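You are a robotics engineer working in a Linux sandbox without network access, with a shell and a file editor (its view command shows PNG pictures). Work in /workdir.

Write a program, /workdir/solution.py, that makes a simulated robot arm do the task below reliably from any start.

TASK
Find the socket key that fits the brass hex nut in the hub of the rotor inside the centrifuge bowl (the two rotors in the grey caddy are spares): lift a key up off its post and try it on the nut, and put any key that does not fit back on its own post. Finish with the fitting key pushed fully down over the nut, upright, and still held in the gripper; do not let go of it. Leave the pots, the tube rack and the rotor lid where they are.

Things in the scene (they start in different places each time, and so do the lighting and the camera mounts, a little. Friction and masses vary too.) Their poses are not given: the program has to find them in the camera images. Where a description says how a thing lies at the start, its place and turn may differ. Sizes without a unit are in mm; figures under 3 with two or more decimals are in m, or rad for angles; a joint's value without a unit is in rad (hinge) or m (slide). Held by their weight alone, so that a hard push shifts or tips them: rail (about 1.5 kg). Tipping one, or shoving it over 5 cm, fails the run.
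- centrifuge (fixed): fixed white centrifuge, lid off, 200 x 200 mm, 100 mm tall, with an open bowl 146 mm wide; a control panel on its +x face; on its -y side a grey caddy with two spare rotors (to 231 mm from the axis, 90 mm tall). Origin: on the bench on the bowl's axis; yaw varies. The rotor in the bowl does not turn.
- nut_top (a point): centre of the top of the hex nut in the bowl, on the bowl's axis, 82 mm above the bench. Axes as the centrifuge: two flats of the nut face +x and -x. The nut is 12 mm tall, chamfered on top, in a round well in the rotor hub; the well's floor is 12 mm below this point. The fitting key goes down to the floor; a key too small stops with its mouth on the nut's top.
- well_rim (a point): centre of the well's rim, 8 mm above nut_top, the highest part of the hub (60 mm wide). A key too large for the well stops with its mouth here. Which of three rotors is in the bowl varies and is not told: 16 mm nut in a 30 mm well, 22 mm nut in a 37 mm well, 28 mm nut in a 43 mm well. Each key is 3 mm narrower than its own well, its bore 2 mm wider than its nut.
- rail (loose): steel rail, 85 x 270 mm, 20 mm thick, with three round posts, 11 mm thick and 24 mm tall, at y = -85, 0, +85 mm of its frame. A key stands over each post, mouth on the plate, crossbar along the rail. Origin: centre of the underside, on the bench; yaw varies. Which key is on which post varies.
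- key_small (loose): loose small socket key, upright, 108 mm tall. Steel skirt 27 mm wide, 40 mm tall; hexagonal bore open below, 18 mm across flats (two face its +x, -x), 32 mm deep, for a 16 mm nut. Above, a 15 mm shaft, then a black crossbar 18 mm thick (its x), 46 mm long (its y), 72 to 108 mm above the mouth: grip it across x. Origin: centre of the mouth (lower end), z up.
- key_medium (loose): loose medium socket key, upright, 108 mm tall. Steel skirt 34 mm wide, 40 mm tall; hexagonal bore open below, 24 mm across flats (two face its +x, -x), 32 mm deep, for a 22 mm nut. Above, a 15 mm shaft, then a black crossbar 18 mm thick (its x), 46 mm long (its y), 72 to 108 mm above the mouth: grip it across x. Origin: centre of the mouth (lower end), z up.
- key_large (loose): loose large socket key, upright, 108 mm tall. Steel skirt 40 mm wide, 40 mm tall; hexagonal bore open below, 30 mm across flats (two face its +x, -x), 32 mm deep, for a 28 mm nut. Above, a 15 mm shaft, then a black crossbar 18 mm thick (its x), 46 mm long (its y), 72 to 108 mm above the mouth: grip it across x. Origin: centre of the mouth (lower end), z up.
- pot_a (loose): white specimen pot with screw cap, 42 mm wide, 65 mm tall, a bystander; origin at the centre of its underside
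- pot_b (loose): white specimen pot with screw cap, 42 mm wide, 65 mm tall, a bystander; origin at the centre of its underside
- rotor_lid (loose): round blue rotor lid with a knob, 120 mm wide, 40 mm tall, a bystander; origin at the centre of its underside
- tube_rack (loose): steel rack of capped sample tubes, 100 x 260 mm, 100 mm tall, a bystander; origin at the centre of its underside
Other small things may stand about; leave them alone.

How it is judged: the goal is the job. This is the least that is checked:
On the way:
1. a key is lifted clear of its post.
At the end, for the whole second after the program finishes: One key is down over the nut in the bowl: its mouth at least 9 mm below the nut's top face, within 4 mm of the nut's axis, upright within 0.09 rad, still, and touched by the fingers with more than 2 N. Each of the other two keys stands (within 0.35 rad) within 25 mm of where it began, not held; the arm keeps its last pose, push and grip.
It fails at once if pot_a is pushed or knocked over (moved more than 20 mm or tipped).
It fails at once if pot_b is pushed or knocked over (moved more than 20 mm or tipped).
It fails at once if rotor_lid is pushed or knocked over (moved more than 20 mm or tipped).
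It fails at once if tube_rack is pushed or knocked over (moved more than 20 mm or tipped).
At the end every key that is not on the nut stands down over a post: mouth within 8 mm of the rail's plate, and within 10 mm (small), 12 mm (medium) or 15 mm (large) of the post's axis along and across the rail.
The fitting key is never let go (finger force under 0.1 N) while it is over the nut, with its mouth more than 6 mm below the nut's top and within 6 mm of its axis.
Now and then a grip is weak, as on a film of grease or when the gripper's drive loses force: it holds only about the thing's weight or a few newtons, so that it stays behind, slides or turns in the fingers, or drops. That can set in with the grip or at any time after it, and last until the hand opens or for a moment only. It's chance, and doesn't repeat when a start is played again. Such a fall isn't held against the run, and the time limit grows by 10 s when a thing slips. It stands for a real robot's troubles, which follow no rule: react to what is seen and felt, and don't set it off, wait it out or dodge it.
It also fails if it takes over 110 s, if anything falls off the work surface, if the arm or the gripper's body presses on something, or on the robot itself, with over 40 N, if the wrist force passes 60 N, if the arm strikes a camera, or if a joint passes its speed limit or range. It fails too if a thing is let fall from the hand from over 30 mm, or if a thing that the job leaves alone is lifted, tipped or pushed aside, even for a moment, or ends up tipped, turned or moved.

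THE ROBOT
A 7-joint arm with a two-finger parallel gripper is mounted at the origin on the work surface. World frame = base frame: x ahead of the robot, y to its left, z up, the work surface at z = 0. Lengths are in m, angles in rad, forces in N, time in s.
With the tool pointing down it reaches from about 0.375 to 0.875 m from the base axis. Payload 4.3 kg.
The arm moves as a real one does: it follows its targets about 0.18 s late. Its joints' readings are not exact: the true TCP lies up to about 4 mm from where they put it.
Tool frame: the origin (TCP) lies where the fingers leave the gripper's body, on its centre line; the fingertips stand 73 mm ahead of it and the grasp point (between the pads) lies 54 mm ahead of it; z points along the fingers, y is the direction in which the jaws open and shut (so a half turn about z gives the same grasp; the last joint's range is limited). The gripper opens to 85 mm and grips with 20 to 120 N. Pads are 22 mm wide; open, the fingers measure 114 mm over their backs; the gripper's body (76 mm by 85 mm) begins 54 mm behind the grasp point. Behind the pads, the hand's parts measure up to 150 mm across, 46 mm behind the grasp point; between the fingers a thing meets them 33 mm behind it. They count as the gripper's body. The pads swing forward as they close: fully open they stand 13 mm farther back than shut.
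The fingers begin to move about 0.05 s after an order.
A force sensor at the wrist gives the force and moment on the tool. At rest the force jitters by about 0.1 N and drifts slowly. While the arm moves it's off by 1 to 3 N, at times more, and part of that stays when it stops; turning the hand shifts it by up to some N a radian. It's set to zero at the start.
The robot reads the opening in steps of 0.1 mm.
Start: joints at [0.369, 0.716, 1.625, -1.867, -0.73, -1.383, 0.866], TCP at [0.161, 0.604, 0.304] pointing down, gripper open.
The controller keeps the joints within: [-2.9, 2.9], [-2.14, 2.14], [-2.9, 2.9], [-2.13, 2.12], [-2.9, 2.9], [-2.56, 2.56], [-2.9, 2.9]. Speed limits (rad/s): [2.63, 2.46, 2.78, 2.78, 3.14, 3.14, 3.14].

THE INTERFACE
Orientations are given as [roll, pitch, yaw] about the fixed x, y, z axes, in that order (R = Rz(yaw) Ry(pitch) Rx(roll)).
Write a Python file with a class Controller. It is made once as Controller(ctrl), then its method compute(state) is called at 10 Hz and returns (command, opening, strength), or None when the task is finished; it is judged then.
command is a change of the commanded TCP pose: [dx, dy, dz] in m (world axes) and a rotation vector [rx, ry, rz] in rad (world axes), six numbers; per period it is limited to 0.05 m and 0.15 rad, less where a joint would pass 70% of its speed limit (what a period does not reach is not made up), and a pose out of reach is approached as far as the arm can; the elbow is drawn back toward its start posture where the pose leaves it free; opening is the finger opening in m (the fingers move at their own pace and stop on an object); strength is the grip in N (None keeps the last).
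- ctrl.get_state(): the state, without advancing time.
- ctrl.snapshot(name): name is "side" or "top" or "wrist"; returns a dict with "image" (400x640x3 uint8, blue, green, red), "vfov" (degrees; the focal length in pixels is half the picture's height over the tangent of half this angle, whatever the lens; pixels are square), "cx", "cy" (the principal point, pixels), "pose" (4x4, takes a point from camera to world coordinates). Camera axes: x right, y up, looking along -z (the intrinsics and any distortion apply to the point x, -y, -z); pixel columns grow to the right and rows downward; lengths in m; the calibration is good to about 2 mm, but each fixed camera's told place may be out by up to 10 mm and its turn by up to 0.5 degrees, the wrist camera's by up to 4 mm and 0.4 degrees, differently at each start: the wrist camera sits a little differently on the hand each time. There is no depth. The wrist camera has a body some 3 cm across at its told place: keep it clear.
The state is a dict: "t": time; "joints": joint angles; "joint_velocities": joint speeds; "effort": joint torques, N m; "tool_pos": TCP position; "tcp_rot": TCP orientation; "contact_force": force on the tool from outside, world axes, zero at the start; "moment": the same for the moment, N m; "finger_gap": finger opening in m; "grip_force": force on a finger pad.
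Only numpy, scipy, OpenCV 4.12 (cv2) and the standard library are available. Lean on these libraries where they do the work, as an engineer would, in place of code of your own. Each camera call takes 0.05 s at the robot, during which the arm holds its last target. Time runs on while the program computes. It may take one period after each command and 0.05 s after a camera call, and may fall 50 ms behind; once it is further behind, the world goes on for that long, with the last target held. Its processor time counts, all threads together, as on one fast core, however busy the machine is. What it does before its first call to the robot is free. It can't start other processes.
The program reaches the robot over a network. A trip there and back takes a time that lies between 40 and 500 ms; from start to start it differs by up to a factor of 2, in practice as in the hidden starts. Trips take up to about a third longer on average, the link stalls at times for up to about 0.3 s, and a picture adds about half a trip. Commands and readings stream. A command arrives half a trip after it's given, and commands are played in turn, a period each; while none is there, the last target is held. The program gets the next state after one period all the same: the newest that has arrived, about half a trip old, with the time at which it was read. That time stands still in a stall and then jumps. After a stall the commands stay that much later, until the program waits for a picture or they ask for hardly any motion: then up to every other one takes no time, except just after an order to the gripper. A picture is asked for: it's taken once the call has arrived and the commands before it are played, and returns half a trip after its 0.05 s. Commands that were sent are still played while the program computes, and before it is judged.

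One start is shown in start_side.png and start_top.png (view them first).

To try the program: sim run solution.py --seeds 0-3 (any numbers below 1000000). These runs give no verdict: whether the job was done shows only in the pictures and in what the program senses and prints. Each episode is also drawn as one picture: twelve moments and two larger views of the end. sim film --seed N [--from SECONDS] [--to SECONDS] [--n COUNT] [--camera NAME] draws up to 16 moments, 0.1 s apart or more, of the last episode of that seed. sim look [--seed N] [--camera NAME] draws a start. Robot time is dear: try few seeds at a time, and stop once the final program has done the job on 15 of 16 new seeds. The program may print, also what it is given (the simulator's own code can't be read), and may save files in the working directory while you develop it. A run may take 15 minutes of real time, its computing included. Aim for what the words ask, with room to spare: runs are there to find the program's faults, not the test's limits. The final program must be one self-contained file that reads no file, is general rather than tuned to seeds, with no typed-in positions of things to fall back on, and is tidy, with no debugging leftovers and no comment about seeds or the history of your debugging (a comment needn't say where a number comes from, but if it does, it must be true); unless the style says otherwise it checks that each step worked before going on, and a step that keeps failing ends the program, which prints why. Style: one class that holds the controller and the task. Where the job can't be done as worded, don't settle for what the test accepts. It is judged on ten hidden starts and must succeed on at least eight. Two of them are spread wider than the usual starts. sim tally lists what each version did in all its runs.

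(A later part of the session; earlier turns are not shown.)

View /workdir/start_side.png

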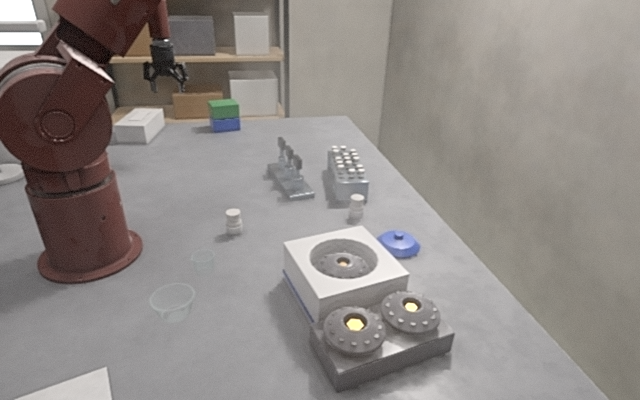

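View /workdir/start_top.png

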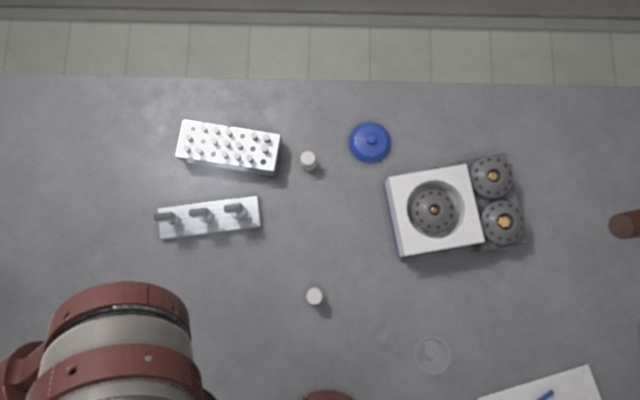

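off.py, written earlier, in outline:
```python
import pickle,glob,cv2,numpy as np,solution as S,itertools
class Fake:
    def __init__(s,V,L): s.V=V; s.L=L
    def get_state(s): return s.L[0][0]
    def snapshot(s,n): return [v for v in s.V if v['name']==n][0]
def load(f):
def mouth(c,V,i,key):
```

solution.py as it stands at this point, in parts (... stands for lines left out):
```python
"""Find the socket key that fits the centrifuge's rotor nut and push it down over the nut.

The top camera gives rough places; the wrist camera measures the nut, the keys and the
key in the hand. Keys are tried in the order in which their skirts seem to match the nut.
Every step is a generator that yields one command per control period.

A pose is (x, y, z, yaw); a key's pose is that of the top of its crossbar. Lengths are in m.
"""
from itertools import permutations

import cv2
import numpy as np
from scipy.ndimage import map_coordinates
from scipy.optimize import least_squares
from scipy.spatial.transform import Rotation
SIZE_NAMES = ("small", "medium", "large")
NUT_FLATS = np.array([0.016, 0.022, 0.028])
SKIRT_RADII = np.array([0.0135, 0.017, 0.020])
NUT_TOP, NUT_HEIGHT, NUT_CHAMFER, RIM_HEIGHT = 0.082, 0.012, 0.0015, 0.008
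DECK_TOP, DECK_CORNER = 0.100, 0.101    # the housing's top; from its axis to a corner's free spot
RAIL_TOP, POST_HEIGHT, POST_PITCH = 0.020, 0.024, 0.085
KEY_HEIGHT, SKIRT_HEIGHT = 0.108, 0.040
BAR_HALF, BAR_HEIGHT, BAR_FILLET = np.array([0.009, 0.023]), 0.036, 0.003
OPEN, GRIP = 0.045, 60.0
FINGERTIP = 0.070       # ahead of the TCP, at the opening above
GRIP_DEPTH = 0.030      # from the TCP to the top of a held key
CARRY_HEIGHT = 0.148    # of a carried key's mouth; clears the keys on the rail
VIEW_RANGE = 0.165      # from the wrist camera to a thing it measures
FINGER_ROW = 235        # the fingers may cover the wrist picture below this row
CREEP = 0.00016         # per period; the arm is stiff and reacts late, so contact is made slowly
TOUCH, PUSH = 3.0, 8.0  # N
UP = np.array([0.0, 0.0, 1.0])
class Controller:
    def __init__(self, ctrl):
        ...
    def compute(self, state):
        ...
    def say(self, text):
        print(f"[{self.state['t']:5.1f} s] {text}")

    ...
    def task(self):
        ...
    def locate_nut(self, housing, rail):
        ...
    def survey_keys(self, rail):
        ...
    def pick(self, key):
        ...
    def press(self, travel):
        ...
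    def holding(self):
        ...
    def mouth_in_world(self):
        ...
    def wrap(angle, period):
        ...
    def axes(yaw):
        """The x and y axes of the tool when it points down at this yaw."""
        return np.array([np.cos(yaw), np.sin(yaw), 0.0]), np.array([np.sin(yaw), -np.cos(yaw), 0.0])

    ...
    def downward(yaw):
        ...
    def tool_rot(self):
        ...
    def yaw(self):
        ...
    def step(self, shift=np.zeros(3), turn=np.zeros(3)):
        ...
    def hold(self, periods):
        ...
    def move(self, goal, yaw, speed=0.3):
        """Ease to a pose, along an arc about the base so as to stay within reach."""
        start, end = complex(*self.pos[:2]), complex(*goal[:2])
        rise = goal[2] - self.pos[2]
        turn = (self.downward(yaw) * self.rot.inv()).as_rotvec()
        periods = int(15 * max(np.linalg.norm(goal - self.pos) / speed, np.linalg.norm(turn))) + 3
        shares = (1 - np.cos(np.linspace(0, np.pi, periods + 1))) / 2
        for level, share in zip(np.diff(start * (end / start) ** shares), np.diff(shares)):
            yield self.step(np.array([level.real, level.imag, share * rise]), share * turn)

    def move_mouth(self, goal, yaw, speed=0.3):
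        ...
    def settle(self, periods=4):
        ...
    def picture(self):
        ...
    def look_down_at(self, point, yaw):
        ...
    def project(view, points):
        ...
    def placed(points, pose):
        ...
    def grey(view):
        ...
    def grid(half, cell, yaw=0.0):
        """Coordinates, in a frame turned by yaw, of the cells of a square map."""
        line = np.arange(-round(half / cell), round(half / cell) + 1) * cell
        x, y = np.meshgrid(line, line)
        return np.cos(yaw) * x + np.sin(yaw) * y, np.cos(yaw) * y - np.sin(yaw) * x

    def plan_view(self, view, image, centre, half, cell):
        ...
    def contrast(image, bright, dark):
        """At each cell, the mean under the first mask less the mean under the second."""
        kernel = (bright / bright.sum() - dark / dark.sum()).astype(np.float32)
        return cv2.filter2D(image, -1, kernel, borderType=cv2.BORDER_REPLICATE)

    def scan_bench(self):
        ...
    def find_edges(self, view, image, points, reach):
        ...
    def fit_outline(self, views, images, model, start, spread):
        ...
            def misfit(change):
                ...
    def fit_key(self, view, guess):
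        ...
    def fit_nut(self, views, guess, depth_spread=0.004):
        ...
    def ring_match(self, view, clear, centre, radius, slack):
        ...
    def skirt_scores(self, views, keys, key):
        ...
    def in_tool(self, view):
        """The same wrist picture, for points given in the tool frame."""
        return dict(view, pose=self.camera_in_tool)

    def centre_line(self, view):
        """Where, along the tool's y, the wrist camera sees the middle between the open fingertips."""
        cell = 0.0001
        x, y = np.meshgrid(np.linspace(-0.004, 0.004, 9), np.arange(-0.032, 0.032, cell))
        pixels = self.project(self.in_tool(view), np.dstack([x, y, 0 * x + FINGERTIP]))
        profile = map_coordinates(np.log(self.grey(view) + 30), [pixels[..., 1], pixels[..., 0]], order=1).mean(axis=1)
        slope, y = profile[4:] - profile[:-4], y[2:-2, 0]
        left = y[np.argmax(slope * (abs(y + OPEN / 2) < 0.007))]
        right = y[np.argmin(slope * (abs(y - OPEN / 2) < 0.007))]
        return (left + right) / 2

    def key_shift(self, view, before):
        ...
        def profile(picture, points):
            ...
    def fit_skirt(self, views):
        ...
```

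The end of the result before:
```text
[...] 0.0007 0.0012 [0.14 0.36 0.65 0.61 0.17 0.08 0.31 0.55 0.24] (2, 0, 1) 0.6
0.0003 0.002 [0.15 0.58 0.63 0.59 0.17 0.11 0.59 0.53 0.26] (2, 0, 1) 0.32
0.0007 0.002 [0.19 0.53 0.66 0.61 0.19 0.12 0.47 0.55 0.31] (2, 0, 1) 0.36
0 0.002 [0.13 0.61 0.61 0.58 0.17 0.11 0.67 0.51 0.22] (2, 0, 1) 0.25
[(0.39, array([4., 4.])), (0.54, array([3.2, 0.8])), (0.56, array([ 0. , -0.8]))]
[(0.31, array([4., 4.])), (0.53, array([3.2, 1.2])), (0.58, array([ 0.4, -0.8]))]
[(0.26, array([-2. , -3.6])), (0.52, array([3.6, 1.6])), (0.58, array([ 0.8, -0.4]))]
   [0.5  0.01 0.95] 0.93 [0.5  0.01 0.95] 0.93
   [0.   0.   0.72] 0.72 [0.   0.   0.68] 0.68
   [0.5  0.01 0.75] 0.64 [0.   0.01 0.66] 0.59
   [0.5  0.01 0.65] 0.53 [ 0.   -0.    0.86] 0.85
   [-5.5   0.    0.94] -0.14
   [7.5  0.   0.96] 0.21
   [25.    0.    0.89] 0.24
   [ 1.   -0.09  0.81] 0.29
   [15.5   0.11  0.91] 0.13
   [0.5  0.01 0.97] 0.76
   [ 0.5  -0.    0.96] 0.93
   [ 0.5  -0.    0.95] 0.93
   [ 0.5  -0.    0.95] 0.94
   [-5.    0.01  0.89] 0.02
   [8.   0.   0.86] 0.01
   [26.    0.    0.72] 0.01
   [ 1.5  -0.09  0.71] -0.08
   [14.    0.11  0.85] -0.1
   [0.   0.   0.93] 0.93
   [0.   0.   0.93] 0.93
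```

```bash
cd /workdir; cat > off2.py <<'E'
from off import *
def sk(c,views,keys,key,pen):
    box = np.array([[x, y, z] for x in (-0.0105, 0.0105) for y in (-0.0245, 0.0245) for z in (-0.002, -0.037)])
    sh=key[:3]-.068*S.UP; tot=[0,0,0]; seen=np.zeros(3)
    for view in views:
        clear = np.zeros(view["image"].shape[:2], np.float32); clear[2:235] = 1
        for other in keys: cv2.fillConvexPoly(clear, cv2.convexHull(c.project(view, c.placed(box, other)).round().astype(np.int32)), 0)
        for i,r in enumerate(S.SKIRT_RADII):
            m,a,p=c.ring_match(view,clear,sh,r,.002); tot[i]=tot[i]+m; seen[i]+=a
    d=np.linalg.norm(p-sh,axis=-1)*1e3
    return [(t/s-pen*d*d).max() for t,s in zip(tot,seen)]
for f in sorted(glob.glob('d2/r_*')):
    c,V,L,h,r=load(f); keys=[c.fit_key(v,below(c,v)) for v in V[4:7]]; print(f)
    for vs in (V[7:10],V[4:10],V[4:7]):
      for S.RB,pen in ((.0007,0),(.0007,.02),(.001,.02)):
        sc=np.array([sk(c,vs,keys,k,pen) for k in keys]); P=sorted([(sc[range(3),p].sum(),p) for p in itertools.permutations(range(3))])
        print(len(vs),S.RB,pen,sc.ravel(),P[-1][1],round(P[-1][0]-P[-2][0],2))
E
python3 off2.py
```

```text
d2/r_1799222389130773455.pk
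3 0.0007 0 [0.45 0.5  0.19 0.19 0.44 0.62 0.54 0.25 0.13] (1, 2, 0) 0.35
3 0.0007 0.02 [0.37 0.46 0.17 0.15 0.33 0.6  0.52 0.22 0.05] (1, 2, 0) 0.4
3 0.001 0.02 [0.33 0.49 0.18 0.17 0.28 0.63 0.54 0.22 0.07] (1, 2, 0) 0.48
6 0.0007 0 [0.51 0.5  0.17 0.18 0.45 0.55 0.53 0.2  0.17] (1, 2, 0) 0.32
6 0.0007 0.02 [0.41 0.47 0.15 0.14 0.3  0.54 0.51 0.17 0.1 ] (1, 2, 0) 0.4
6 0.001 0.02 [0.36 0.49 0.17 0.17 0.27 0.55 0.53 0.18 0.12] (1, 2, 0) 0.49
3 0.0007 0 [1.53 0.51 0.2  0.2  0.46 0.51 0.96 0.17 0.22] (0, 1, 2) 0.0
3 0.0007 0.02 [1.37 0.49 0.16 0.04 0.34 0.49 0.8  0.12 0.16] (0, 2, 1) 0.11
3 0.001 0.02 [ 1.72  0.52  0.18 -0.    0.34  0.51  0.89  0.12  0.18] (0, 2, 1) 0.11
d2/r_1799222389130916895.pk
3 0.0007 0 [ 0.36  0.39  0.31 -0.02  0.31  0.32  0.41  0.44  0.29] (0, 2, 1) 0.01
3 0.0007 0.02 [ 0.28  0.35  0.3  -0.11  0.2   0.32  0.37  0.41  0.25] (1, 2, 0) 0.04
3 0.001 0.02 [ 0.26  0.34  0.31 -0.12  0.2   0.34  0.4   0.43  0.28] (1, 2, 0) 0.05
6 0.0007 0 [ 0.39  0.4   0.33 -0.04  0.26  0.33  0.4   0.37  0.21] (1, 2, 0) 0.03
6 0.0007 0.02 [ 0.23  0.37  0.29 -0.11  0.11  0.32  0.37  0.35  0.19] (1, 2, 0) 0.16
6 0.001 0.02 [ 0.19  0.37  0.29 -0.12  0.12  0.28  0.4   0.37  0.2 ] (1, 2, 0) 0.21
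3 0.0007 0 [0.48 0.46 0.37 0.12 0.19 0.37 1.66 0.3  0.16] (1, 2, 0) 0.26
3 0.0007 0.02 [ 0.32  0.44  0.32 -0.    0.04  0.34  1.5   0.25  0.15] (1, 2, 0) 0.44
3 0.001 0.02 [ 0.24  0.41  0.3  -0.    0.02  0.31  2.44  0.25  0.16] (1, 2, 0) 0.39
d2/r_1799222389131013225.pk
3 0.0007 0 [0.06 0.44 0.56 0.48 0.52 0.29 0.54 0.46 0.37] (2, 1, 0) 0.13
3 0.0007 0.02 [-0.01  0.34  0.53  0.39  0.44  0.27  0.48  0.39  0.36] (2, 1, 0) 0.13
3 0.001 0.02 [0.01 0.3  0.55 0.36 0.47 0.27 0.5  0.4  0.37] (2, 1, 0) 0.2
6 0.0007 0 [0.05 0.4  0.53 0.48 0.5  0.27 0.53 0.31 0.2 ] (2, 1, 0) 0.24
6 0.0007 0.02 [-0.02  0.31  0.51  0.39  0.46  0.21  0.46  0.24  0.19] (2, 1, 0) 0.29
6 0.001 0.02 [0.01 0.26 0.49 0.36 0.47 0.22 0.49 0.28 0.2 ] (2, 1, 0) 0.34
3 0.0007 0 [0.   0.36 0.55 0.96 0.55 0.25 0.96 0.08 0.08] (2, 1, 0) 0.48
3 0.0007 0.02 [-0.01  0.27  0.53  0.8   0.52  0.17  0.88  0.    0.04] (2, 1, 0) 0.6
3 0.001 0.02 [-0.    0.21  0.46  0.43  0.51  0.2   1.66  0.02  0.04] (2, 1, 0) 0.57
d2/r_1799222458421508255.pk
3 0.0007 0 [-0.    0.43  0.48  0.49  0.17  0.09  0.59  0.59  0.35] (2, 0, 1) 0.29
3 0.0007 0.02 [-0.12  0.34  0.46  0.45  0.11  0.04  0.46  0.56  0.3 ] (2, 0, 1) 0.38
3 0.001 0.02 [-0.1   0.31  0.46  0.49  0.12  0.04  0.41  0.58  0.3 ] (2, 0, 1) 0.43
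6 0.0007 0 [-0.02  0.38  0.44  0.48  0.24  0.15  0.6   0.55  0.3 ] (2, 0, 1) 0.19
6 0.0007 0.02 [-0.11  0.28  0.41  0.44  0.17  0.11  0.47  0.51  0.27] (2, 0, 1) 0.31
6 0.001 0.02 [-0.1   0.28  0.37  0.49  0.17  0.13  0.43  0.52  0.28] (2, 0, 1) 0.33
3 0.0007 0 [1.18 0.29 0.43 1.77 0.35 0.21 1.05 0.47 0.29] (2, 0, 1) 0.32
3 0.0007 0.02 [1.02 0.2  0.4  1.65 0.29 0.19 0.96 0.43 0.27] (2, 0, 1) 0.36
3 0.001 0.02 [1.01 0.25 0.38 2.95 0.28 0.21 0.9  0.42 0.28] (2, 0, 1) 0.28
d2/r_1799222463440132956.pk
3 0.0007 0 [0.18 0.51 0.63 0.61 0.16 0.1  0.45 0.55 0.3 ] (2, 0, 1) 0.37
3 0.0007 0.02 [0.11 0.37 0.61 0.58 0.12 0.03 0.36 0.53 0.21] (2, 0, 1) 0.56
3 0.001 0.02 [0.13 0.32 0.63 0.61 0.13 0.02 0.31 0.56 0.23] (2, 0, 1) 0.64
6 0.0007 0 [0.13 0.48 0.58 0.52 0.15 0.14 0.44 0.43 0.29] (2, 0, 1) 0.25
6 0.0007 0.02 [0.07 0.34 0.57 0.49 0.12 0.07 0.28 0.41 0.21] (2, 0, 1) 0.43
6 0.001 0.02 [0.09 0.31 0.57 0.53 0.13 0.06 0.24 0.44 0.21] (2, 0, 1) 0.49
3 0.0007 0 [-0.03  0.43  0.55  0.35  0.17  0.19  0.39  0.25  0.33] (2, 0, 1) 0.03
3 0.0007 0.02 [-0.06  0.32  0.54  0.27  0.13  0.14  0.23  0.22  0.29] (2, 0, 1) 0.13
3 0.001 0.02 [-0.03  0.31  0.54  0.33  0.13  0.13  0.2   0.24  0.26] (2, 0, 1) 0.21
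```

```bash
cd /workdir; cp solution.py v2.py; cat > solution.py <<'E'
"""Find the socket key that fits the centrifuge's rotor nut and push it down over the nut.

The top camera gives rough places; the wrist camera measures the nut, the keys and the key
in the hand. Keys are tried on the nut in the order in which their skirts seem to match it.
Every step is a generator that yields one command per control period.

Lengths are in m. A pose is (x, y, z, yaw); a key's pose is that of the top of its crossbar.
"""
from itertools import permutations

import cv2
import numpy as np
from scipy.ndimage import map_coordinates
from scipy.optimize import least_squares
from scipy.spatial.transform import Rotation

SIZE_NAMES = ("small", "medium", "large")
NUT_FLATS = np.array([0.016, 0.022, 0.028])
SKIRT_RADII = np.array([0.0135, 0.017, 0.020])
NUT_TOP, NUT_HEIGHT, NUT_CHAMFER, RIM_HEIGHT = 0.082, 0.012, 0.0015, 0.008
DECK_TOP, DECK_CORNER = 0.100, 0.101    # the housing's top; from its axis to the free spot in a corner
RAIL_TOP, POST_HEIGHT, POST_PITCH = 0.020, 0.024, 0.085
KEY_HEIGHT, SKIRT_HEIGHT, SKIRT_BEVEL = 0.108, 0.040, 0.001
BAR_HALF, BAR_HEIGHT, BAR_FILLET = np.array([0.009, 0.023]), 0.036, 0.003

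OPEN = 0.045
GRIP, HARD_GRIP, WEAK_GRIP = 60.0, 120.0, 15.0      # N
TOUCH, PUSH = 2.5, 6.0                              # N
FINGERTIP = 0.070       # ahead of the TCP, with the hand at OPEN
GRIP_DEPTH = 0.030      # from the TCP to the top of a held key
CARRY_HEIGHT = 0.148    # of a carried key's mouth; clears the keys on the rail
VIEW_RANGE = 0.165      # from the wrist camera to a thing it measures
FINGER_ROW = 235        # the fingers may cover the wrist picture below this row
CREEP, LANDING = 0.00011, 0.00007   # per period; the arm is stiff and reacts late, so it touches slowly
UP = np.array([0.0, 0.0, 1.0])
LEVEL = np.array([1.0, 1.0, 0.0])


class Controller:
    def __init__(self, ctrl):
        self.ctrl = ctrl
        self.state = ctrl.get_state()
        self.fresh = True                   # whether the state is newer than the one before
        self.pos, self.rot = np.array(self.state["tool_pos"]), self.tool_rot()   # the intended TCP pose
        self.opening, self.strength = OPEN, GRIP
        self.camera_in_tool = None
        self.centre_lines = []              # readings of centre_line()
        self.nut = self.nut_size = self.nut_yaw = None
        self.corner = None                  # a spot on the housing where a key can be gripped anew
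        self.mouth = None                   # of the held key, in the tool frame
        self.held_size = None
        self.held_views = []                # pictures of the key since it was gripped
        self.last_held_at = None
        self.steps = self.task()

    def compute(self, state):
        self.fresh = state["t"] > self.state["t"]
        self.state = state
        if self.held_views and self.holding():
            self.last_held_at = self.mouth_in_world()
            if not self.firm():
                self.strength = HARD_GRIP
        try:
            return next(self.steps), self.opening, self.strength
        except StopIteration:
            return None
        except RuntimeError as error:
            self.say(f"Giving up: {error}.")
            return None

    def say(self, text):
        print(f"[{self.state['t']:5.1f} s] {text}")

    # ---- The task

    def task(self):
        housing, rail = self.scan_bench()
        yield from self.locate_nut(housing, rail)
        keys, sizes = yield from self.survey_keys(rail)
        self.say(f"The nut looks {SIZE_NAMES[self.nut_size]}, the keys {', '.join(SIZE_NAMES[s] for s in sizes)}.")
        for index in sorted(range(3), key=lambda i: abs(sizes[i] - self.nut_size)):
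            self.held_size = sizes[index]
            if (yield from self.try_key(keys[index])):
                return
        raise RuntimeError("no key went down over the nut")

    def locate_nut(self, housing, rail):
        """Measure the nut; choose the tool's yaw over it and the corner to grip anew at."""
        near = rail[3] + np.pi / 2
        nut = housing
        for _ in range(3):
            above = yield from self.look_down_at(nut[:3], near)
            rough = self.fit_nut([above], nut)
            if rough is None:
                continue
            nut = rough[0]
            yield from self.move(nut[:3] + 0.12 * UP, near)
            found = self.fit_nut([above, (yield from self.picture())], nut)
            if found is not None:
                break
        else:
            raise RuntimeError("cannot make out the nut in the bowl")
        self.nut, self.nut_size = found
        self.nut_yaw = near + self.wrap(self.nut[3] + np.pi / 2 - near, np.pi / 3)
        deck_yaw = housing[3] + self.wrap(self.nut[3] - housing[3], np.pi / 6)
        corners = [self.nut[:3] + (DECK_TOP - NUT_TOP) * UP + DECK_CORNER * self.axes(deck_yaw + angle)[0]
                   for angle in np.radians([45, 135, 225, 315])]
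        self.corner = min(corners, key=lambda corner: abs(np.linalg.norm(corner[:2]) - 0.6))

    def survey_keys(self, rail):
        """Look at each key from above and from the side; return their poses and likeliest sizes."""
        yaw = rail[3] + np.pi / 2
        along, across = self.axes(yaw)
        keys, views, error = [], [], np.zeros(4)
        for place in (-POST_PITCH, 0.0, POST_PITCH):
            guess = rail + np.r_[place * along, 0.0]
            key, view = yield from self.measure_key(guess + error, 0.02)
            error = key - guess
            keys.append(key)
            views.append(view)
        for key in keys[::-1]:
            views.append((yield from self.look_down_at(key[:3] + 0.06 * across - 0.01 * along, yaw)))
        scores = np.array([self.skirt_scores(views, keys, key) for key in keys])
        return keys, max(permutations(range(3)), key=lambda sizes: scores[range(3), sizes].sum())

    def measure_key(self, guess, aim):
        """The pose of a standing key and the picture that gave it, taken within `aim` of straight above."""
        key = None
        for _ in range(3):
            view = yield from self.look_down_at(guess[:3], guess[3] + np.pi / 2)
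            key = self.fit_key(view, guess)
            if key is not None:
                if np.linalg.norm(key[:2] - guess[:2]) < aim:
                    break
                guess = key
        if key is None:
            raise RuntimeError(f"no upright key to be seen near {guess[:2].round(3)}")
        return key, view

    def try_key(self, home):
        """Try one key on the nut. True: it is down and held. False: it is back on its post."""
        standing, fits = home, None
        for _ in range(5):
            spot = yield from self.pick(standing)
            if (yield from self.lift()):
                if fits is None:
                    spot = self.corner
                    fits = yield from self.try_on_nut()
                if fits:
                    return True
                if fits is not None and (yield from self.put_back(home)):
                    return False
                spot = self.corner
            standing = yield from self.recover(spot)
        raise RuntimeError("the key keeps slipping")

    def pick(self, standing):
        """Grip a standing key by its crossbar; return where its mouth stood."""
        key, _ = yield from self.measure_key(standing, 0.005)
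        yaw, side = key[3] + np.pi / 2, np.median(self.centre_lines)
        grasp = key[:3] + GRIP_DEPTH * UP - side * self.axes(yaw)[1]
        yield from self.move(grasp + 0.06 * UP, yaw)
        yield from self.settle(0)
        yield from self.move(grasp, yaw, 0.12)
        yield from self.settle()
        top = self.tool_rot().inv().apply(key[:3] - self.state["tool_pos"])
        self.mouth = np.array([top[0], side, top[2] + KEY_HEIGHT])
        self.last_held_at = self.mouth_in_world()
        self.opening, self.strength = 0.0, GRIP
        for _ in range(20):
            yield self.step()
            if self.state["grip_force"] > 0.8 * GRIP:
                break
        self.held_views = [self.ctrl.snapshot("wrist")]
        return key[:3] - KEY_HEIGHT * UP

    def lift(self):
        """Lift the key a little, and on to carrying height if it has come along."""
        yield from self.move(self.pos + 0.015 * UP, self.yaw(), 0.1)
        if not (yield from self.check_grip()):
            return False
        yield from self.raise_key()
        return True

    def raise_key(self):
        rise = CARRY_HEIGHT - (self.pos + self.rot.apply(self.mouth))[2]
        if rise > 0:
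            yield from self.move(self.pos + rise * UP, self.yaw(), 0.2)

    def try_on_nut(self):
        """Whether the held key goes down over the nut; None if it slips before that is known."""
        beside = self.nut[:3] * LEVEL - 0.03 * self.axes(self.nut_yaw)[0] + CARRY_HEIGHT * UP
        yield from self.move_mouth(beside, self.nut_yaw)
        if not (yield from self.check_grip()):
            return None
        self.mouth, self.held_size = self.fit_skirt(self.held_views)
        again = self.fit_nut(self.held_views[-1:], self.nut, depth_spread=1e-5)
        if again is not None and np.linalg.norm(again[0][:2] - self.nut[:2]) < 0.005:
            self.nut[:2] = again[0][:2]
        floor = self.nut[2] - NUT_HEIGHT
        yield from self.move_mouth(self.nut[:3] + 0.035 * UP, self.nut_yaw, 0.15)
        yield from self.settle(0)
        yield from self.move_mouth(self.nut[:3] + (RIM_HEIGHT + 0.0035) * UP, self.nut_yaw, 0.04)
        if not (yield from self.check_grip()):
            return None
        search = [0.0014 * self.axes(self.nut_yaw + angle)[0] for angle in np.radians([0, 180, 60, 240, 120, 300])]
        for offset in search + [None]:
            zero = yield from self.tare()
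            touched = yield from self.press(zero, self.nut[2] - 0.003, CREEP)
            if not touched and self.firm():
                touched = ((yield from self.press(zero, floor + 0.0025, CREEP))
                           or (yield from self.press(zero, floor - 0.005, LANDING)))
            steady = yield from self.check_grip()
            mouth, force = self.mouth_in_world(), self.state["contact_force"] - zero
            if self.holding() and mouth[2] < floor + 0.0035:
                yield from self.finish(zero)
                return True
            if not steady:
                return None
            self.say(f"The {SIZE_NAMES[self.held_size]} key stops {(mouth[2] - floor) * 1e3:.0f} mm above the well's floor.")
            if self.held_size != self.nut_size or offset is None:
                return False
            # A chamfer pushes the key toward the nut's axis; a flat face tells nothing.
            sideways = np.linalg.norm(force[:2])
            if sideways > max(2.0, 0.35 * force[2]):
                offset = (mouth - self.nut[:3] + 0.001 * force / sideways) * LEVEL
            yield from self.move(self.pos + 0.0035 * UP, self.nut_yaw)
            yield from self.hold(3)
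            yield from self.move_mouth(np.r_[self.nut[:2], mouth[2] + 0.003] + offset, self.nut_yaw)

    def finish(self, zero):
        """Bear down on the seated key and make sure that the fingers still hold it."""
        for _ in range(20):
            if self.state["contact_force"][2] - zero[2] > PUSH:
                break
            yield self.step(-LANDING * UP * self.fresh)
        yield from self.hold(8)
        push, grip = self.state["contact_force"][2] - zero[2], self.state["grip_force"]
        if not self.holding() or grip < 2.0:
            raise RuntimeError("the key is over the nut, but the grip has failed and the hand must not open there")
        depth = self.nut[2] - self.mouth_in_world()[2]
        self.say(f"Done: the key is {depth * 1e3:.1f} mm down over the nut, "
                 f"pushed with {push:.0f} N and gripped with {grip:.0f} N.")

    def put_back(self, home):
        """Stand the held key over its own post; False if it slips on the way."""
        self.say("Putting the key back on its post.")
        yield from self.raise_key()
        yield from self.move_mouth(home[:3] * LEVEL + CARRY_HEIGHT * UP, home[3] + np.pi / 2)
        yield from self.check_grip()
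        if not self.holding():
            return False
        key, _ = yield from self.measure_key((yield from self.set_down(home[:3] - KEY_HEIGHT * UP)), 0.02)
        if np.linalg.norm(key[:2] - home[:2]) > 0.012 or abs(key[2] - home[2]) > 0.008:
            raise RuntimeError("the key did not go down over its post")
        return True

    def set_down(self, spot):
        """Stand the held key with its mouth on a spot and let go; return its expected pose."""
        yaw = self.yaw()
        for height, speed in ((POST_HEIGHT + 0.015, 0.2), (0.004, 0.04)):
            if self.mouth_in_world()[2] > spot[2] + height:
                yield from self.move_mouth(spot + height * UP, yaw, speed)
                yield from self.settle()
        yield from self.press((yield from self.tare()), spot[2] - 0.002, CREEP)
        yield from self.release()
        return np.r_[spot + KEY_HEIGHT * UP, yaw - np.pi / 2]

    def release(self):
        self.opening, self.held_views = OPEN, []
        for _ in range(20):
            yield self.step()
            if self.state["finger_gap"] > OPEN - 0.003:
                break
        yield from self.move(self.pos + 0.065 * UP, self.yaw(), 0.2)

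    def recover(self, spot):
        """After a slip, get the key standing free, on `spot` if it is still held; return its pose."""
        if self.holding() and np.linalg.norm((spot - self.mouth_in_world())[:2]) > 0.02:
            yield from self.raise_key()
            if self.holding():
                yield from self.move_mouth(spot * LEVEL + CARRY_HEIGHT * UP, self.yaw())
                yield from self.check_grip()
        if self.holding():
            self.say("Setting the key down to grip it anew.")
            return (yield from self.set_down(spot))
        self.say("The key has left the hand; looking for it.")
        yaw = self.yaw()
        yield from self.release()
        supports = (0.0, RAIL_TOP, NUT_TOP - NUT_HEIGHT, NUT_TOP, DECK_TOP)
        view = yield from self.look_down_at(self.last_held_at * LEVEL + (DECK_TOP + KEY_HEIGHT) * UP, yaw)
        for support in supports:
            key = self.fit_key(view, np.r_[self.last_held_at[:2], support + KEY_HEIGHT, yaw - np.pi / 2])
            if key is not None:
                return key
        raise RuntimeError("the dropped key is not standing upright where it fell")

    # ---- The held key

    def holding(self):
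        return 1.5 * BAR_HALF[0] < self.state["finger_gap"] < 3 * BAR_HALF[0]

    def firm(self):
        return self.holding() and self.state["grip_force"] > WEAK_GRIP

    def mouth_in_world(self):
        return self.state["tool_pos"] + self.tool_rot().apply(self.mouth)

    def check_grip(self):
        """Whether the key sits firmly where it did in the fingers; if it has moved, follow its mouth."""
        self.held_views.append((yield from self.picture()))
        if not self.holding():
            return False
        slide, turn = self.key_shift(*self.held_views[-2:])
        if slide or turn:
            self.say(f"The key has slid {slide * 1e3:.0f} mm and turned {turn:.2f} rad in the fingers.")
            lever = KEY_HEIGHT - BAR_HEIGHT / 2
            self.mouth = self.mouth + [lever * np.sin(turn), 0.0, slide + lever * (np.cos(turn) - 1)]
            return False
        if not self.firm():
            self.say(f"The grip has gone weak ({self.state['grip_force']:.1f} N).")
        return self.firm()

    def tare(self):
        yield from self.settle()
        readings = []
        for _ in range(3):
            yield self.step()
            readings.append(self.state["contact_force"])
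        return np.mean(readings, axis=0)

    def press(self, zero, lowest, pace):
        """Creep down, giving way sideways, until the key bears on something (True) or its mouth is at `lowest`."""
        def bearing():
            force = self.state["contact_force"] - zero
            return force[2] > TOUCH + 0.4 * np.linalg.norm(force[:2])

        while self.holding():
            mouth = self.pos + self.rot.apply(self.mouth)
            if bearing():
                yield from self.hold(8)
                if bearing():
                    return True
            elif mouth[2] < lowest:
                break
            elif not self.fresh:
                yield self.step()       # send nothing blind while the link stalls
            else:
                force = (self.state["contact_force"] - zero) * LEVEL
                give = np.clip(1e-5 * (force - np.clip(force, -1.5, 1.5)), -1e-4, 1e-4)
                drift = (mouth - self.mouth_in_world()) * LEVEL
                yield self.step(give - pace * UP) + np.r_[0.06 * drift, 0.0, 0.0, 0.0]
        return False

    # ---- Motion

    @staticmethod
    def wrap(angle, period):
        return (angle + period / 2) % period - period / 2

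    @staticmethod
    def axes(yaw):
        """The x and y axes of the tool when it points down at this yaw."""
        return np.array([np.cos(yaw), np.sin(yaw), 0.0]), np.array([np.sin(yaw), -np.cos(yaw), 0.0])

    @staticmethod
    def downward(yaw):
        return Rotation.from_euler("xyz", [np.pi, 0.0, yaw])

    def tool_rot(self):
        return Rotation.from_euler("xyz", self.state["tcp_rot"])

    def yaw(self):
        return self.rot.as_euler("xyz")[2]

    def step(self, shift=(0.0, 0.0, 0.0), turn=(0.0, 0.0, 0.0)):
        """One command, booked into the intended pose."""
        self.pos = self.pos + shift
        self.rot = Rotation.from_rotvec(turn) * self.rot
        return np.r_[shift, turn]

    def hold(self, periods):
        for _ in range(periods):
            yield self.step()

    def move(self, goal, yaw, speed=0.3):
        """Ease to a pose, along an arc about the base so as to stay within reach."""
        start, end = complex(*self.pos[:2]), complex(*goal[:2])
        rise = goal[2] - self.pos[2]
        turn = (self.downward(yaw) * self.rot.inv()).as_rotvec()
        periods = int(15 * max(np.linalg.norm(goal - self.pos) / speed, np.linalg.norm(turn))) + 3
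        shares = (1 - np.cos(np.linspace(0, np.pi, periods + 1))) / 2
        for level, share in zip(np.diff(start * (end / start) ** shares), np.diff(shares)):
            yield self.step(np.array([level.real, level.imag, share * rise]), share * turn)

    def move_mouth(self, goal, yaw, speed=0.3):
        yield from self.move(goal - self.downward(yaw).apply(self.mouth), yaw, speed)

    def settle(self, periods=4):
        """Wait for the arm to arrive, and make up for any part of a command that it has dropped."""
        yield from self.hold(periods)
        for _ in range(4):
            for waited in range(periods, 30):
                off = np.linalg.norm(self.pos - self.state["tool_pos"])
                if off < 0.002 and (self.rot * self.tool_rot().inv()).magnitude() < 0.008:
                    return
                if waited > 9 and self.fresh and abs(self.state["joint_velocities"]).max() < 0.03:
                    break
                yield self.step()
            goal, yaw, periods = self.pos, self.yaw(), 0
            self.pos, self.rot = np.array(self.state["tool_pos"]), self.tool_rot()
            yield from self.move(goal, yaw, 0.1)
        raise RuntimeError(f"the arm cannot reach {self.pos.round(3)}")

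    def picture(self):
        yield from self.hold(5)
        view = self.ctrl.snapshot("wrist")
        yield self.step()
        return view

    def look_down_at(self, point, yaw):
        """A picture, with the hand open, from straight above a point."""
        goal = point + VIEW_RANGE * UP - self.downward(yaw).apply(self.camera_in_tool[:3, 3])
        if goal[2] > self.pos[2] + 0.02:
            yield from self.move(np.r_[self.pos[:2], goal[2]], self.yaw())
        yield from self.move(goal, yaw)
        view = yield from self.picture()
        self.centre_lines.append(self.centre_line(view))
        return view

    # ---- Vision: tools

    @staticmethod
    def project(view, points):
        focal = view["image"].shape[0] / 2 / np.tan(np.radians(view["vfov"]) / 2)
        local = (points - view["pose"][:3, 3]) @ view["pose"][:3, :3]
        return [view["cx"], view["cy"]] + focal * local[..., :2] / local[..., 2:] * [-1, 1]

    def in_tool(self, view):
        """The same wrist picture, for points given in the tool frame."""
        return dict(view, pose=self.camera_in_tool)

    @staticmethod
    def placed(points, pose):
        return points @ Rotation.from_euler("z", pose[3]).as_matrix().T + pose[:3]

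    @staticmethod
    def grey(view):
        return view["image"].mean(axis=2, dtype=np.float32)

    def shade(self, view):
        """Log brightness, in which contrast does not depend on the light."""
        return np.log(self.grey(view) + 10)

    @staticmethod
    def sample(image, pixels):
        return map_coordinates(image, [pixels[..., 1], pixels[..., 0]], order=1, mode="nearest")

    @staticmethod
    def grid(half, cell, yaw=0.0):
        """Coordinates, in a frame turned by yaw, of the cells of a square map."""
        line = np.arange(-round(half / cell), round(half / cell) + 1) * cell
        x, y = np.meshgrid(line, line)
        return np.cos(yaw) * x + np.sin(yaw) * y, np.cos(yaw) * y - np.sin(yaw) * x

    def plan_view(self, view, image, centre, half, cell):
        """The image resampled on the level square about centre, and the cells' points."""
        x, y = self.grid(half, cell)
        points = centre + np.dstack([x, y, 0 * x])
        pixels = self.project(view, points).astype(np.float32)
        return cv2.remap(image, pixels, None, cv2.INTER_LINEAR, borderMode=cv2.BORDER_REPLICATE), points

    @staticmethod
    def contrast(image, bright, dark):
        """At each cell, the mean under the first mask less the mean under the second."""
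        kernel = (bright / bright.sum() - dark / dark.sum()).astype(np.float32)
        return cv2.filter2D(image, -1, kernel, borderType=cv2.BORDER_REPLICATE)

    @staticmethod
    def peak(score, points, yaw):
        """A map's best score, followed by the pose that has it."""
        return (score.max(), *points.reshape(-1, 3)[score.argmax()], yaw)

    def find_edges(self, view, image, points, reach):
        """Sample the outline of a convex model and find the bright-to-dark step near each sample."""
        pixels = self.project(view, points)
        hull = cv2.convexHull(pixels.astype(np.float32), returnPoints=False)[:, 0]
        unit, weights, normals = np.eye(len(points)), [], []
        for i, j in zip(hull, np.roll(hull, -1)):
            side = pixels[j] - pixels[i]
            length = np.linalg.norm(side)
            if length > 6:
                for share in np.linspace(2, length - 2, int(length / 1.5)) / length:
                    weights.append((1 - share) * unit[i] + share * unit[j])
                    normals.append([side[1] / length, -side[0] / length])
        weights, normals = np.reshape(weights, (-1, len(points))), np.reshape(normals, (-1, 2))
        offsets = np.arange(-reach - 0.5, reach + 0.6, 0.25)
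        rays = (weights @ pixels)[:, None] + offsets[:, None] * normals[:, None]
        profile = self.sample(image, rays)
        slope = profile[:, :-4] - profile[:, 4:]
        near = abs(np.arange(slope.shape[1]) - slope.argmax(axis=1)[:, None]) <= 5
        mass = np.clip(slope - slope.max(axis=1, keepdims=True) / 2, 0, None) * near + 1e-9
        edges = (mass[..., None] * rays[:, 2:-2]).sum(axis=1) / mass.sum(axis=1, keepdims=True)
        return weights, normals, edges, slope.max(axis=1)

    def fit_outline(self, views, images, model, start, spread):
        """Fit model(parameters), a bright convex shape; None unless clear edges agree with most of it."""
        found, spread = start, np.array(spread)
        for reach in (6, 3, 2):
            samples = [self.find_edges(view, image, model(found), reach) for view, image in zip(views, images)]

            def misfit(change):
                points = model(start + change * spread)
                gaps = [((weights @ self.project(view, points) - edges) * normals).sum(axis=1)
                        for view, (weights, normals, edges, _) in zip(views, samples)]
                return np.concatenate(gaps + [0.3 * change])

            fit = least_squares(misfit, (found - start) / spread, loss="soft_l1", f_scale=0.3)
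            found = start + fit.x * spread
        agrees = (abs(fit.fun[:-len(start)]) < 1.5) & (np.concatenate([sample[3] for sample in samples]) > 5)
        return found if agrees.sum() > max(20, 0.7 * len(agrees)) else None

    def clear_of_bars(self, view, keys, last_row):
        """A mask of the picture above last_row, less the crossbars of these keys."""
        clear = np.zeros(view["image"].shape[:2], np.float32)
        clear[2:int(last_row)] = 1
        half = BAR_HALF + 0.0015
        box = np.array([[x, y, z] for x in (-half[0], half[0]) for y in (-half[1], half[1]) for z in (0.0, BAR_HEIGHT)])
        for centre, yaw in keys:
            corners = self.project(view, self.placed(box - BAR_HEIGHT / 2 * UP, np.r_[centre, yaw]))
            cv2.fillConvexPoly(clear, cv2.convexHull(corners.round().astype(np.int32)), 0)
        return clear

    def ring_match(self, sightings, radius, slack):
        """How much of a level ring shows, for each shift of its centre within slack; returns scores and shifts.

        A sighting is a picture, a mask of where it may be used, and the ring's expected centre.
        """
        cell, half = 0.0004, 0.022
        x, y = self.grid(half, cell)
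        ring = np.exp(-((np.hypot(x, y) - radius) / 0.0006) ** 2).astype(np.float32)
        radial = (ring * np.exp(2j * np.arctan2(y, x))).astype(np.complex64)
        match, area = 0.0, 1.0
        for view, clear, centre in sightings:
            plan = self.plan_view(view, self.shade(view), centre, half + slack, cell)[0]
            clear = self.plan_view(view, clear, centre, half + slack, cell)[0]
            slope = (cv2.Sobel(plan, -1, 1, 0) + 1j * cv2.Sobel(plan, -1, 0, 1)) / 8
            # Squaring doubles the edge's direction, so that light-to-dark and dark-to-light count alike.
            field = (clear * slope ** 2 / (abs(slope) ** 2 + 0.02 ** 2)).astype(np.complex64)
            for part in (np.real, np.imag):
                match = match + cv2.matchTemplate(part(field).copy(), part(radial).copy(), cv2.TM_CCORR)
            area += cv2.matchTemplate(clear, ring, cv2.TM_CCORR).mean()
        return match / area, np.dstack(self.grid(slack, cell))

    # ---- Vision: the things

    def scan_bench(self):
        """Rough poses of the nut and of the middle key, from the top camera."""
        tool = np.eye(4)
        tool[:3, :3], tool[:3, 3] = self.rot.as_matrix(), self.pos
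        self.camera_in_tool = np.linalg.inv(tool) @ self.ctrl.snapshot("wrist")["pose"]
        for _ in range(3):
            view = self.ctrl.snapshot("top")
            middle = np.array([0.55, 0.0, 0.0])     # of the square that is searched
            housing, rail = self.find_housing(view, middle), self.find_rail(view, middle)
            if housing[0] > 0.2 and rail[0] > 0.15:
                return np.r_[housing[1:3], NUT_TOP, housing[4]], np.r_[rail[1:3], RAIL_TOP + KEY_HEIGHT, rail[4]]
        raise RuntimeError("the top camera does not show the centrifuge and three keys in a row")

    def find_housing(self, view, middle):
        """Score and pose of the best bright square with a round hole."""
        cell = 0.004
        plan, points = self.plan_view(view, self.shade(view), middle + DECK_TOP * UP, 0.6, cell)
        found = []
        for yaw in np.radians(np.arange(-45, 45, 4)):
            x, y = self.grid(0.12, cell, yaw)
            square, radius = np.maximum(abs(x), abs(y)), np.hypot(x, y)
            deck = (square < 0.098) & (radius > 0.075)
            score = self.contrast(plan, deck, ((square > 0.104) & (square < 0.12)) | (radius < 0.06))
            found.append(self.peak(score, points, yaw))
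        return max(found)

    def find_rail(self, view, middle):
        """Score and pose of the best row of three dark bars, away from coloured things such as the arm."""
        cell, centre = 0.003, middle + (RAIL_TOP + KEY_HEIGHT - 0.01) * UP
        plan, points = self.plan_view(view, self.shade(view), centre, 0.6, cell)
        coloured = (cv2.cvtColor(view["image"], cv2.COLOR_BGR2HSV)[..., 1] > 80).astype(np.float32)
        plain = cv2.blur(self.plan_view(view, coloured, centre, 0.6, cell)[0], (31, 31)) < 0.15
        found = []
        for yaw in np.radians(np.arange(-90, 90, 4)):
            x, y = self.grid(0.04, cell, yaw)
            bar = (abs(x) < 0.007) & (abs(y) < 0.021)
            around = [(abs(x - side) < 0.006) & (abs(y) < 0.021) for side in (-0.018, 0.018)]
            around.append((abs(x) < 0.007) & (abs(abs(y) - 0.033) < 0.005))
            one = np.min([self.contrast(plan, mask, bar) for mask in around], axis=0) * plain
            loose = cv2.dilate(one, np.ones((3, 3)))
            pitch = np.round(POST_PITCH / cell * np.array([np.cos(yaw), -np.sin(yaw)])).astype(int)
            three = [one, np.roll(loose, pitch, (0, 1)), np.roll(loose, -pitch, (0, 1))]
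            found.append(self.peak(np.min(three, axis=0) + np.mean(three, axis=0), points, yaw))
        return max(found)

    def fit_nut(self, views, guess, depth_spread=0.004):
        """Pose of the top of the brass nut near guess and its size, or None."""
        cell = 0.0005
        plan, points = self.plan_view(views[0], views[0]["image"], guess[:3], 0.05, cell)
        brass = cv2.inRange(cv2.cvtColor(plan, cv2.COLOR_BGR2HSV), (6, 60, 70), (39, 255, 255))
        distance = np.linalg.norm(points - guess[:3], axis=-1)
        faces = [face[:, 0] for face in cv2.findContours(brass, cv2.RETR_EXTERNAL, cv2.CHAIN_APPROX_NONE)[0]
                 if cv2.contourArea(face) * cell ** 2 > 0.008 ** 2]
        if not faces:
            return None
        face = min(faces, key=lambda face: distance[face[:, 1], face[:, 0]].mean())
        rim = points[face[:, 1], face[:, 0]]
        spokes = (rim - rim.mean(axis=0)) @ [1, 1j, 0]
        yaw = np.angle(-np.sum(np.exp(6j * np.angle(spokes)) * (abs(spokes) - abs(spokes).mean()))) / 6
        flats = cell * np.sqrt(cv2.contourArea(face) / np.cos(np.pi / 6))
        angles = np.radians(np.arange(30, 390, 60))
        hexagon = np.c_[np.cos(angles), np.sin(angles), 0 * angles] / np.sqrt(3)
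        nut = self.fit_outline(views, [view["image"][..., 2].astype(np.float32) for view in views],
                               lambda p: self.placed(hexagon * p[4], p), np.r_[rim.mean(axis=0), yaw, flats],
                               [0.005, 0.005, depth_spread, 0.2, 0.005])
        if nut is None or abs(nut[2] - NUT_TOP) > 0.012:
            return None
        return nut[:4], int(np.argmin(abs(NUT_FLATS - 2 * NUT_CHAMFER - nut[4])))

    def fit_key(self, view, guess):
        """Pose of the upright key near guess, seen from above, or None."""
        plan, points = self.plan_view(view, -self.shade(view), guess[:3], 0.04, 0.001)
        found = []
        for yaw in guess[3] + np.radians(np.arange(-90, 90, 6)):
            x, y = self.grid(0.03, 0.001, yaw)
            beyond = np.maximum(abs(x) - BAR_HALF[0], abs(y) - BAR_HALF[1])
            found.append(self.peak(self.contrast(plan, beyond < 0, (beyond > 0) & (beyond < 0.004)), points, yaw))
        core = BAR_HALF - BAR_FILLET - 0.00035      # the dark outline shows a little inside the true one
        outline = np.array([[*(signs * (core + BAR_FILLET * np.array([np.cos(a), np.sin(a)]))), -BAR_FILLET]
                            for signs in ((1, 1), (1, -1), (-1, 1), (-1, -1)) for a in np.linspace(0, np.pi / 2, 4)])
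        key = self.fit_outline([view], [-self.grey(view)], lambda p: self.placed(outline, p),
                               np.array(max(found)[1:]), [0.005, 0.005, 0.005, 0.2])
        return key if key is not None and abs(key[2] - guess[2]) < 0.014 else None

    def skirt_scores(self, views, keys, key):
        """For each size, how well a ring of that radius matches this key's shoulder."""
        bars = [(other[:3] - BAR_HEIGHT / 2 * UP, other[3]) for other in keys]
        shoulder = key[:3] - (KEY_HEIGHT - SKIRT_HEIGHT) * UP
        sightings = [(view, self.clear_of_bars(view, bars, FINGER_ROW), shoulder) for view in views]
        matches = [self.ring_match(sightings, radius - SKIRT_BEVEL, 0.002) for radius in SKIRT_RADII]
        return [np.max(score - (shifts ** 2).sum(axis=-1) / 0.007 ** 2) for score, shifts in matches]

    def centre_line(self, view):
        """Where, along the tool's y, the wrist camera sees the middle between the open fingertips."""
        x, y = np.meshgrid(np.linspace(-0.004, 0.004, 9), np.arange(-0.032, 0.032, 0.0001))
        pixels = self.project(self.in_tool(view), np.dstack([x, y, 0 * x + FINGERTIP]))
        profile = self.sample(self.shade(view), pixels).mean(axis=1)
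        slope, y = profile[4:] - profile[:-4], y[2:-2, 0]
        left = y[np.argmax(slope * (abs(y + OPEN / 2) < 0.007))]
        right = y[np.argmin(slope * (abs(y - OPEN / 2) < 0.007))]
        return (left + right) / 2

    def fit_skirt(self, views):
        """The held key's mouth in the tool frame and its size, from pictures with differing backgrounds."""
        views = [self.in_tool(view) for view in views]
        bar = [(self.mouth - (KEY_HEIGHT - BAR_HEIGHT / 2) * UP, np.pi / 2)]
        sightings = []
        for centre in (self.mouth, self.mouth - SKIRT_HEIGHT * UP):
            front_half = self.clear_of_bars(views[0], bar, self.project(views[0], centre + [0.0025, 0.0, 0.0])[1])
            sightings += [(view, front_half, centre) for view in views]
        found = []
        for size, radius in enumerate(SKIRT_RADII):
            score, shifts = self.ring_match(sightings, radius - 0.7 * SKIRT_BEVEL, 0.0032)
            score = score - ((shifts / [0.007, 0.015]) ** 2).sum(axis=-1)
            found.append((score.max(), size, *shifts.reshape(-1, 2)[score.argmax()]))
        _, size, forward, sideways = max(found)
        # Along x the picture is no better than the place known from the grasp, so the two are averaged.
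        return self.mouth + [forward / 2, sideways, 0.0], size

    def key_shift(self, before, after):
        """How far the held key has slid out of the fingers and turned in them between two pictures.

        Compares the edges along the key's front, given as x + jz about the crossbar's centre.
        """
        end = BAR_HALF[1] - 0.5j * BAR_HEIGHT
        shoulder = SKIRT_RADII[self.held_size] + 1j * (KEY_HEIGHT - SKIRT_HEIGHT - BAR_HEIGHT / 2)
        line = np.r_[np.linspace(end - 0.010, end, 20), np.linspace(end, end + 0.040j, 50),
                     np.linspace(shoulder - 0.002, shoulder, 6), np.linspace(shoulder, shoulder + 0.016j, 14)]
        centre = self.mouth - (KEY_HEIGHT - BAR_HEIGHT / 2) * UP

        def edges(view, points):
            slope = cv2.Sobel(cv2.blur(self.shade(view), (11, 1)), -1, 0, 1)
            pixels = self.project(self.in_tool(view), centre + np.stack([points.real, 0 * points.real, points.imag], -1))
            values = np.tanh(self.sample(slope, pixels))
            return values / (np.linalg.norm(values, axis=-1, keepdims=True) + 1e-9)

        slides, turns = np.meshgrid(np.arange(-0.012, 0.040, 0.0005), np.arange(-0.3, 0.301, 0.01))
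        match = edges(after, line * np.exp(-1j * turns[..., None]) + 1j * slides[..., None]) @ edges(before, line)
        match -= 0.5 * abs(turns)
        unmoved = (abs(slides) < 0.0017) & (abs(turns) < 0.015)
        if match.max() < match[unmoved].max() + 0.2:
            return 0.0, 0.0
        return slides.flat[match.argmax()], turns.flat[match.argmax()]
E
sed -i 's/self.grid(0.12, cell, yaw)/self.grid(0.17, cell, yaw)/' solution.py
cat > off3.py <<'E'
from off import *
import time
for f in sorted(glob.glob('d2/r_*')):
    c,V,L,h,r=load(f); keys=[c.fit_key(v,below(c,v)) for v in V[4:7]]; print(f)
    t=time.process_time(); sc=np.array([c.skirt_scores(V[4:10],keys,k) for k in keys]); P=sorted([(sc[range(3),p].sum(),p) for p in itertools.permutations(range(3))]); print(P[-1][1],round(P[-1][0]-P[-2][0],2),time.process_time()-t)
    n=c.fit_nut(V[2:4],c.fit_nut(V[2:3],h)[0]); print(n[0]*1e3,n[1],[round((k[2]-n[0][2])*1e3,1) for k in keys])
    mouth(c,V,10,below(c,V[10]))
    for ix in ([11,12,13,14],[11,12,14],[11,14]):
        m,c.held_size=c.fit_skirt([V[i] for i in ix]); print((m-c.mouth)*1e3,c.held_size)
    print([c.key_shift(V[i],V[j]) for i in range(11,16) for j in range(i+1,16)])
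for f,sz in zip(sorted(glob.glob('d3/r_*')),(2,0)):
    c,V,L,h,r=load(f); mouth(c,V,3,below(c,V[3])); c.held_size=sz
    print(np.array([c.key_shift(V[4],v) for v in V[5:]]).T*[[1e3],[1]])
E
python3 off3.py
```

```text
d2/r_1799222389130773455.pk
(1, 2, 0) 0.5 0.44730194999999995
[ 560.77  -75.71   78.65 -248.59] 0 [np.float64(43.3), np.float64(45.8), np.float64(44.6)]
[ 0.2 -0.8  0. ] 0
[ 0.2 -0.8  0. ] 0
[ 0.2 -0.8  0. ] 0
[(0.0, 0.0), (0.0, 0.0), (0.0, 0.0), (0.0, 0.0), (0.0, 0.0), (0.0, 0.0), (0.0, 0.0), (0.0, 0.0), (0.0, 0.0), (0.0, 0.0)]
d2/r_1799222389130916895.pk
(1, 2, 0) 0.26 0.4523107890000002
[ 423.56 -281.82   80.18 -262.56] 2 [np.float64(44.6), np.float64(45.7), np.float64(45.3)]
[ 0.4 -0.8  0. ] 2
[ 0.2 -0.8  0. ] 2
[ 0.2 -0.8  0. ] 2
[(0.0, 0.0), (0.0, 0.0), (0.0, 0.0), (0.0, 0.0), (0.0, 0.0), (0.0, 0.0), (0.0, 0.0), (0.0, 0.0), (0.0, 0.0), (0.0, 0.0)]
d2/r_1799222389131013225.pk
(2, 1, 0) 0.39 0.47926358000000047
[ 545.96 -190.58   82.89   46.72] 2 [np.float64(46.0), np.float64(44.6), np.float64(45.0)]
[ 0.  -0.8  0. ] 2
[ 0.  -0.8  0. ] 2
[ 0.  -0.8  0. ] 2
[(0.0, 0.0), (0.0, 0.0), (0.0, 0.0), (0.0, 0.0), (0.0, 0.0), (0.0, 0.0), (0.0, 0.0), (0.0, 0.0), (0.0, 0.0), (0.0, 0.0)]
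d2/r_1799222458421508255.pk
(2, 0, 1) 0.37 0.4560886499999999
[ 490.16 -102.06   78.49 -149.33] 1 [np.float64(47.1), np.float64(45.9), np.float64(45.4)]
[-0.2 -1.2  0. ] 1
[-0.2 -1.2  0. ] 1
[-0.2 -1.2  0. ] 1
[(0.0, 0.0), (0.0, 0.0), (0.0, 0.0), (0.0, 0.0), (0.0, 0.0), (0.0, 0.0), (0.0, 0.0), (0.0, 0.0), (0.0, 0.0), (0.0, 0.0)]
d2/r_1799222463440132956.pk
(2, 0, 1) 0.55 0.43333011
[ 472.67 -210.3    83.71  -77.4 ] 2 [np.float64(47.0), np.float64(46.0), np.float64(45.2)]
[ 0.4 -1.6  0. ] 2
[ 0.4 -1.6  0. ] 2
[ 0.4 -1.6  0. ] 2
[(0.0, 0.0), (0.0, 0.0), (0.0, 0.0), (0.0, 0.0), (0.0, 0.0), (0.0, 0.0), (0.0, 0.0), (0.0, 0.0), (0.0, 0.0), (0.0, 0.0)]
[[-5.5   7.5  24.5   2.   14.    0.    0.    0.    0.  ]
 [ 0.    0.    0.   -0.09  0.11  0.    0.    0.    0.  ]]
[[-5.    8.   26.    2.5  12.5   0.    0.  ]
 [ 0.01  0.    0.   -0.08  0.1   0.    0.  ]]
```

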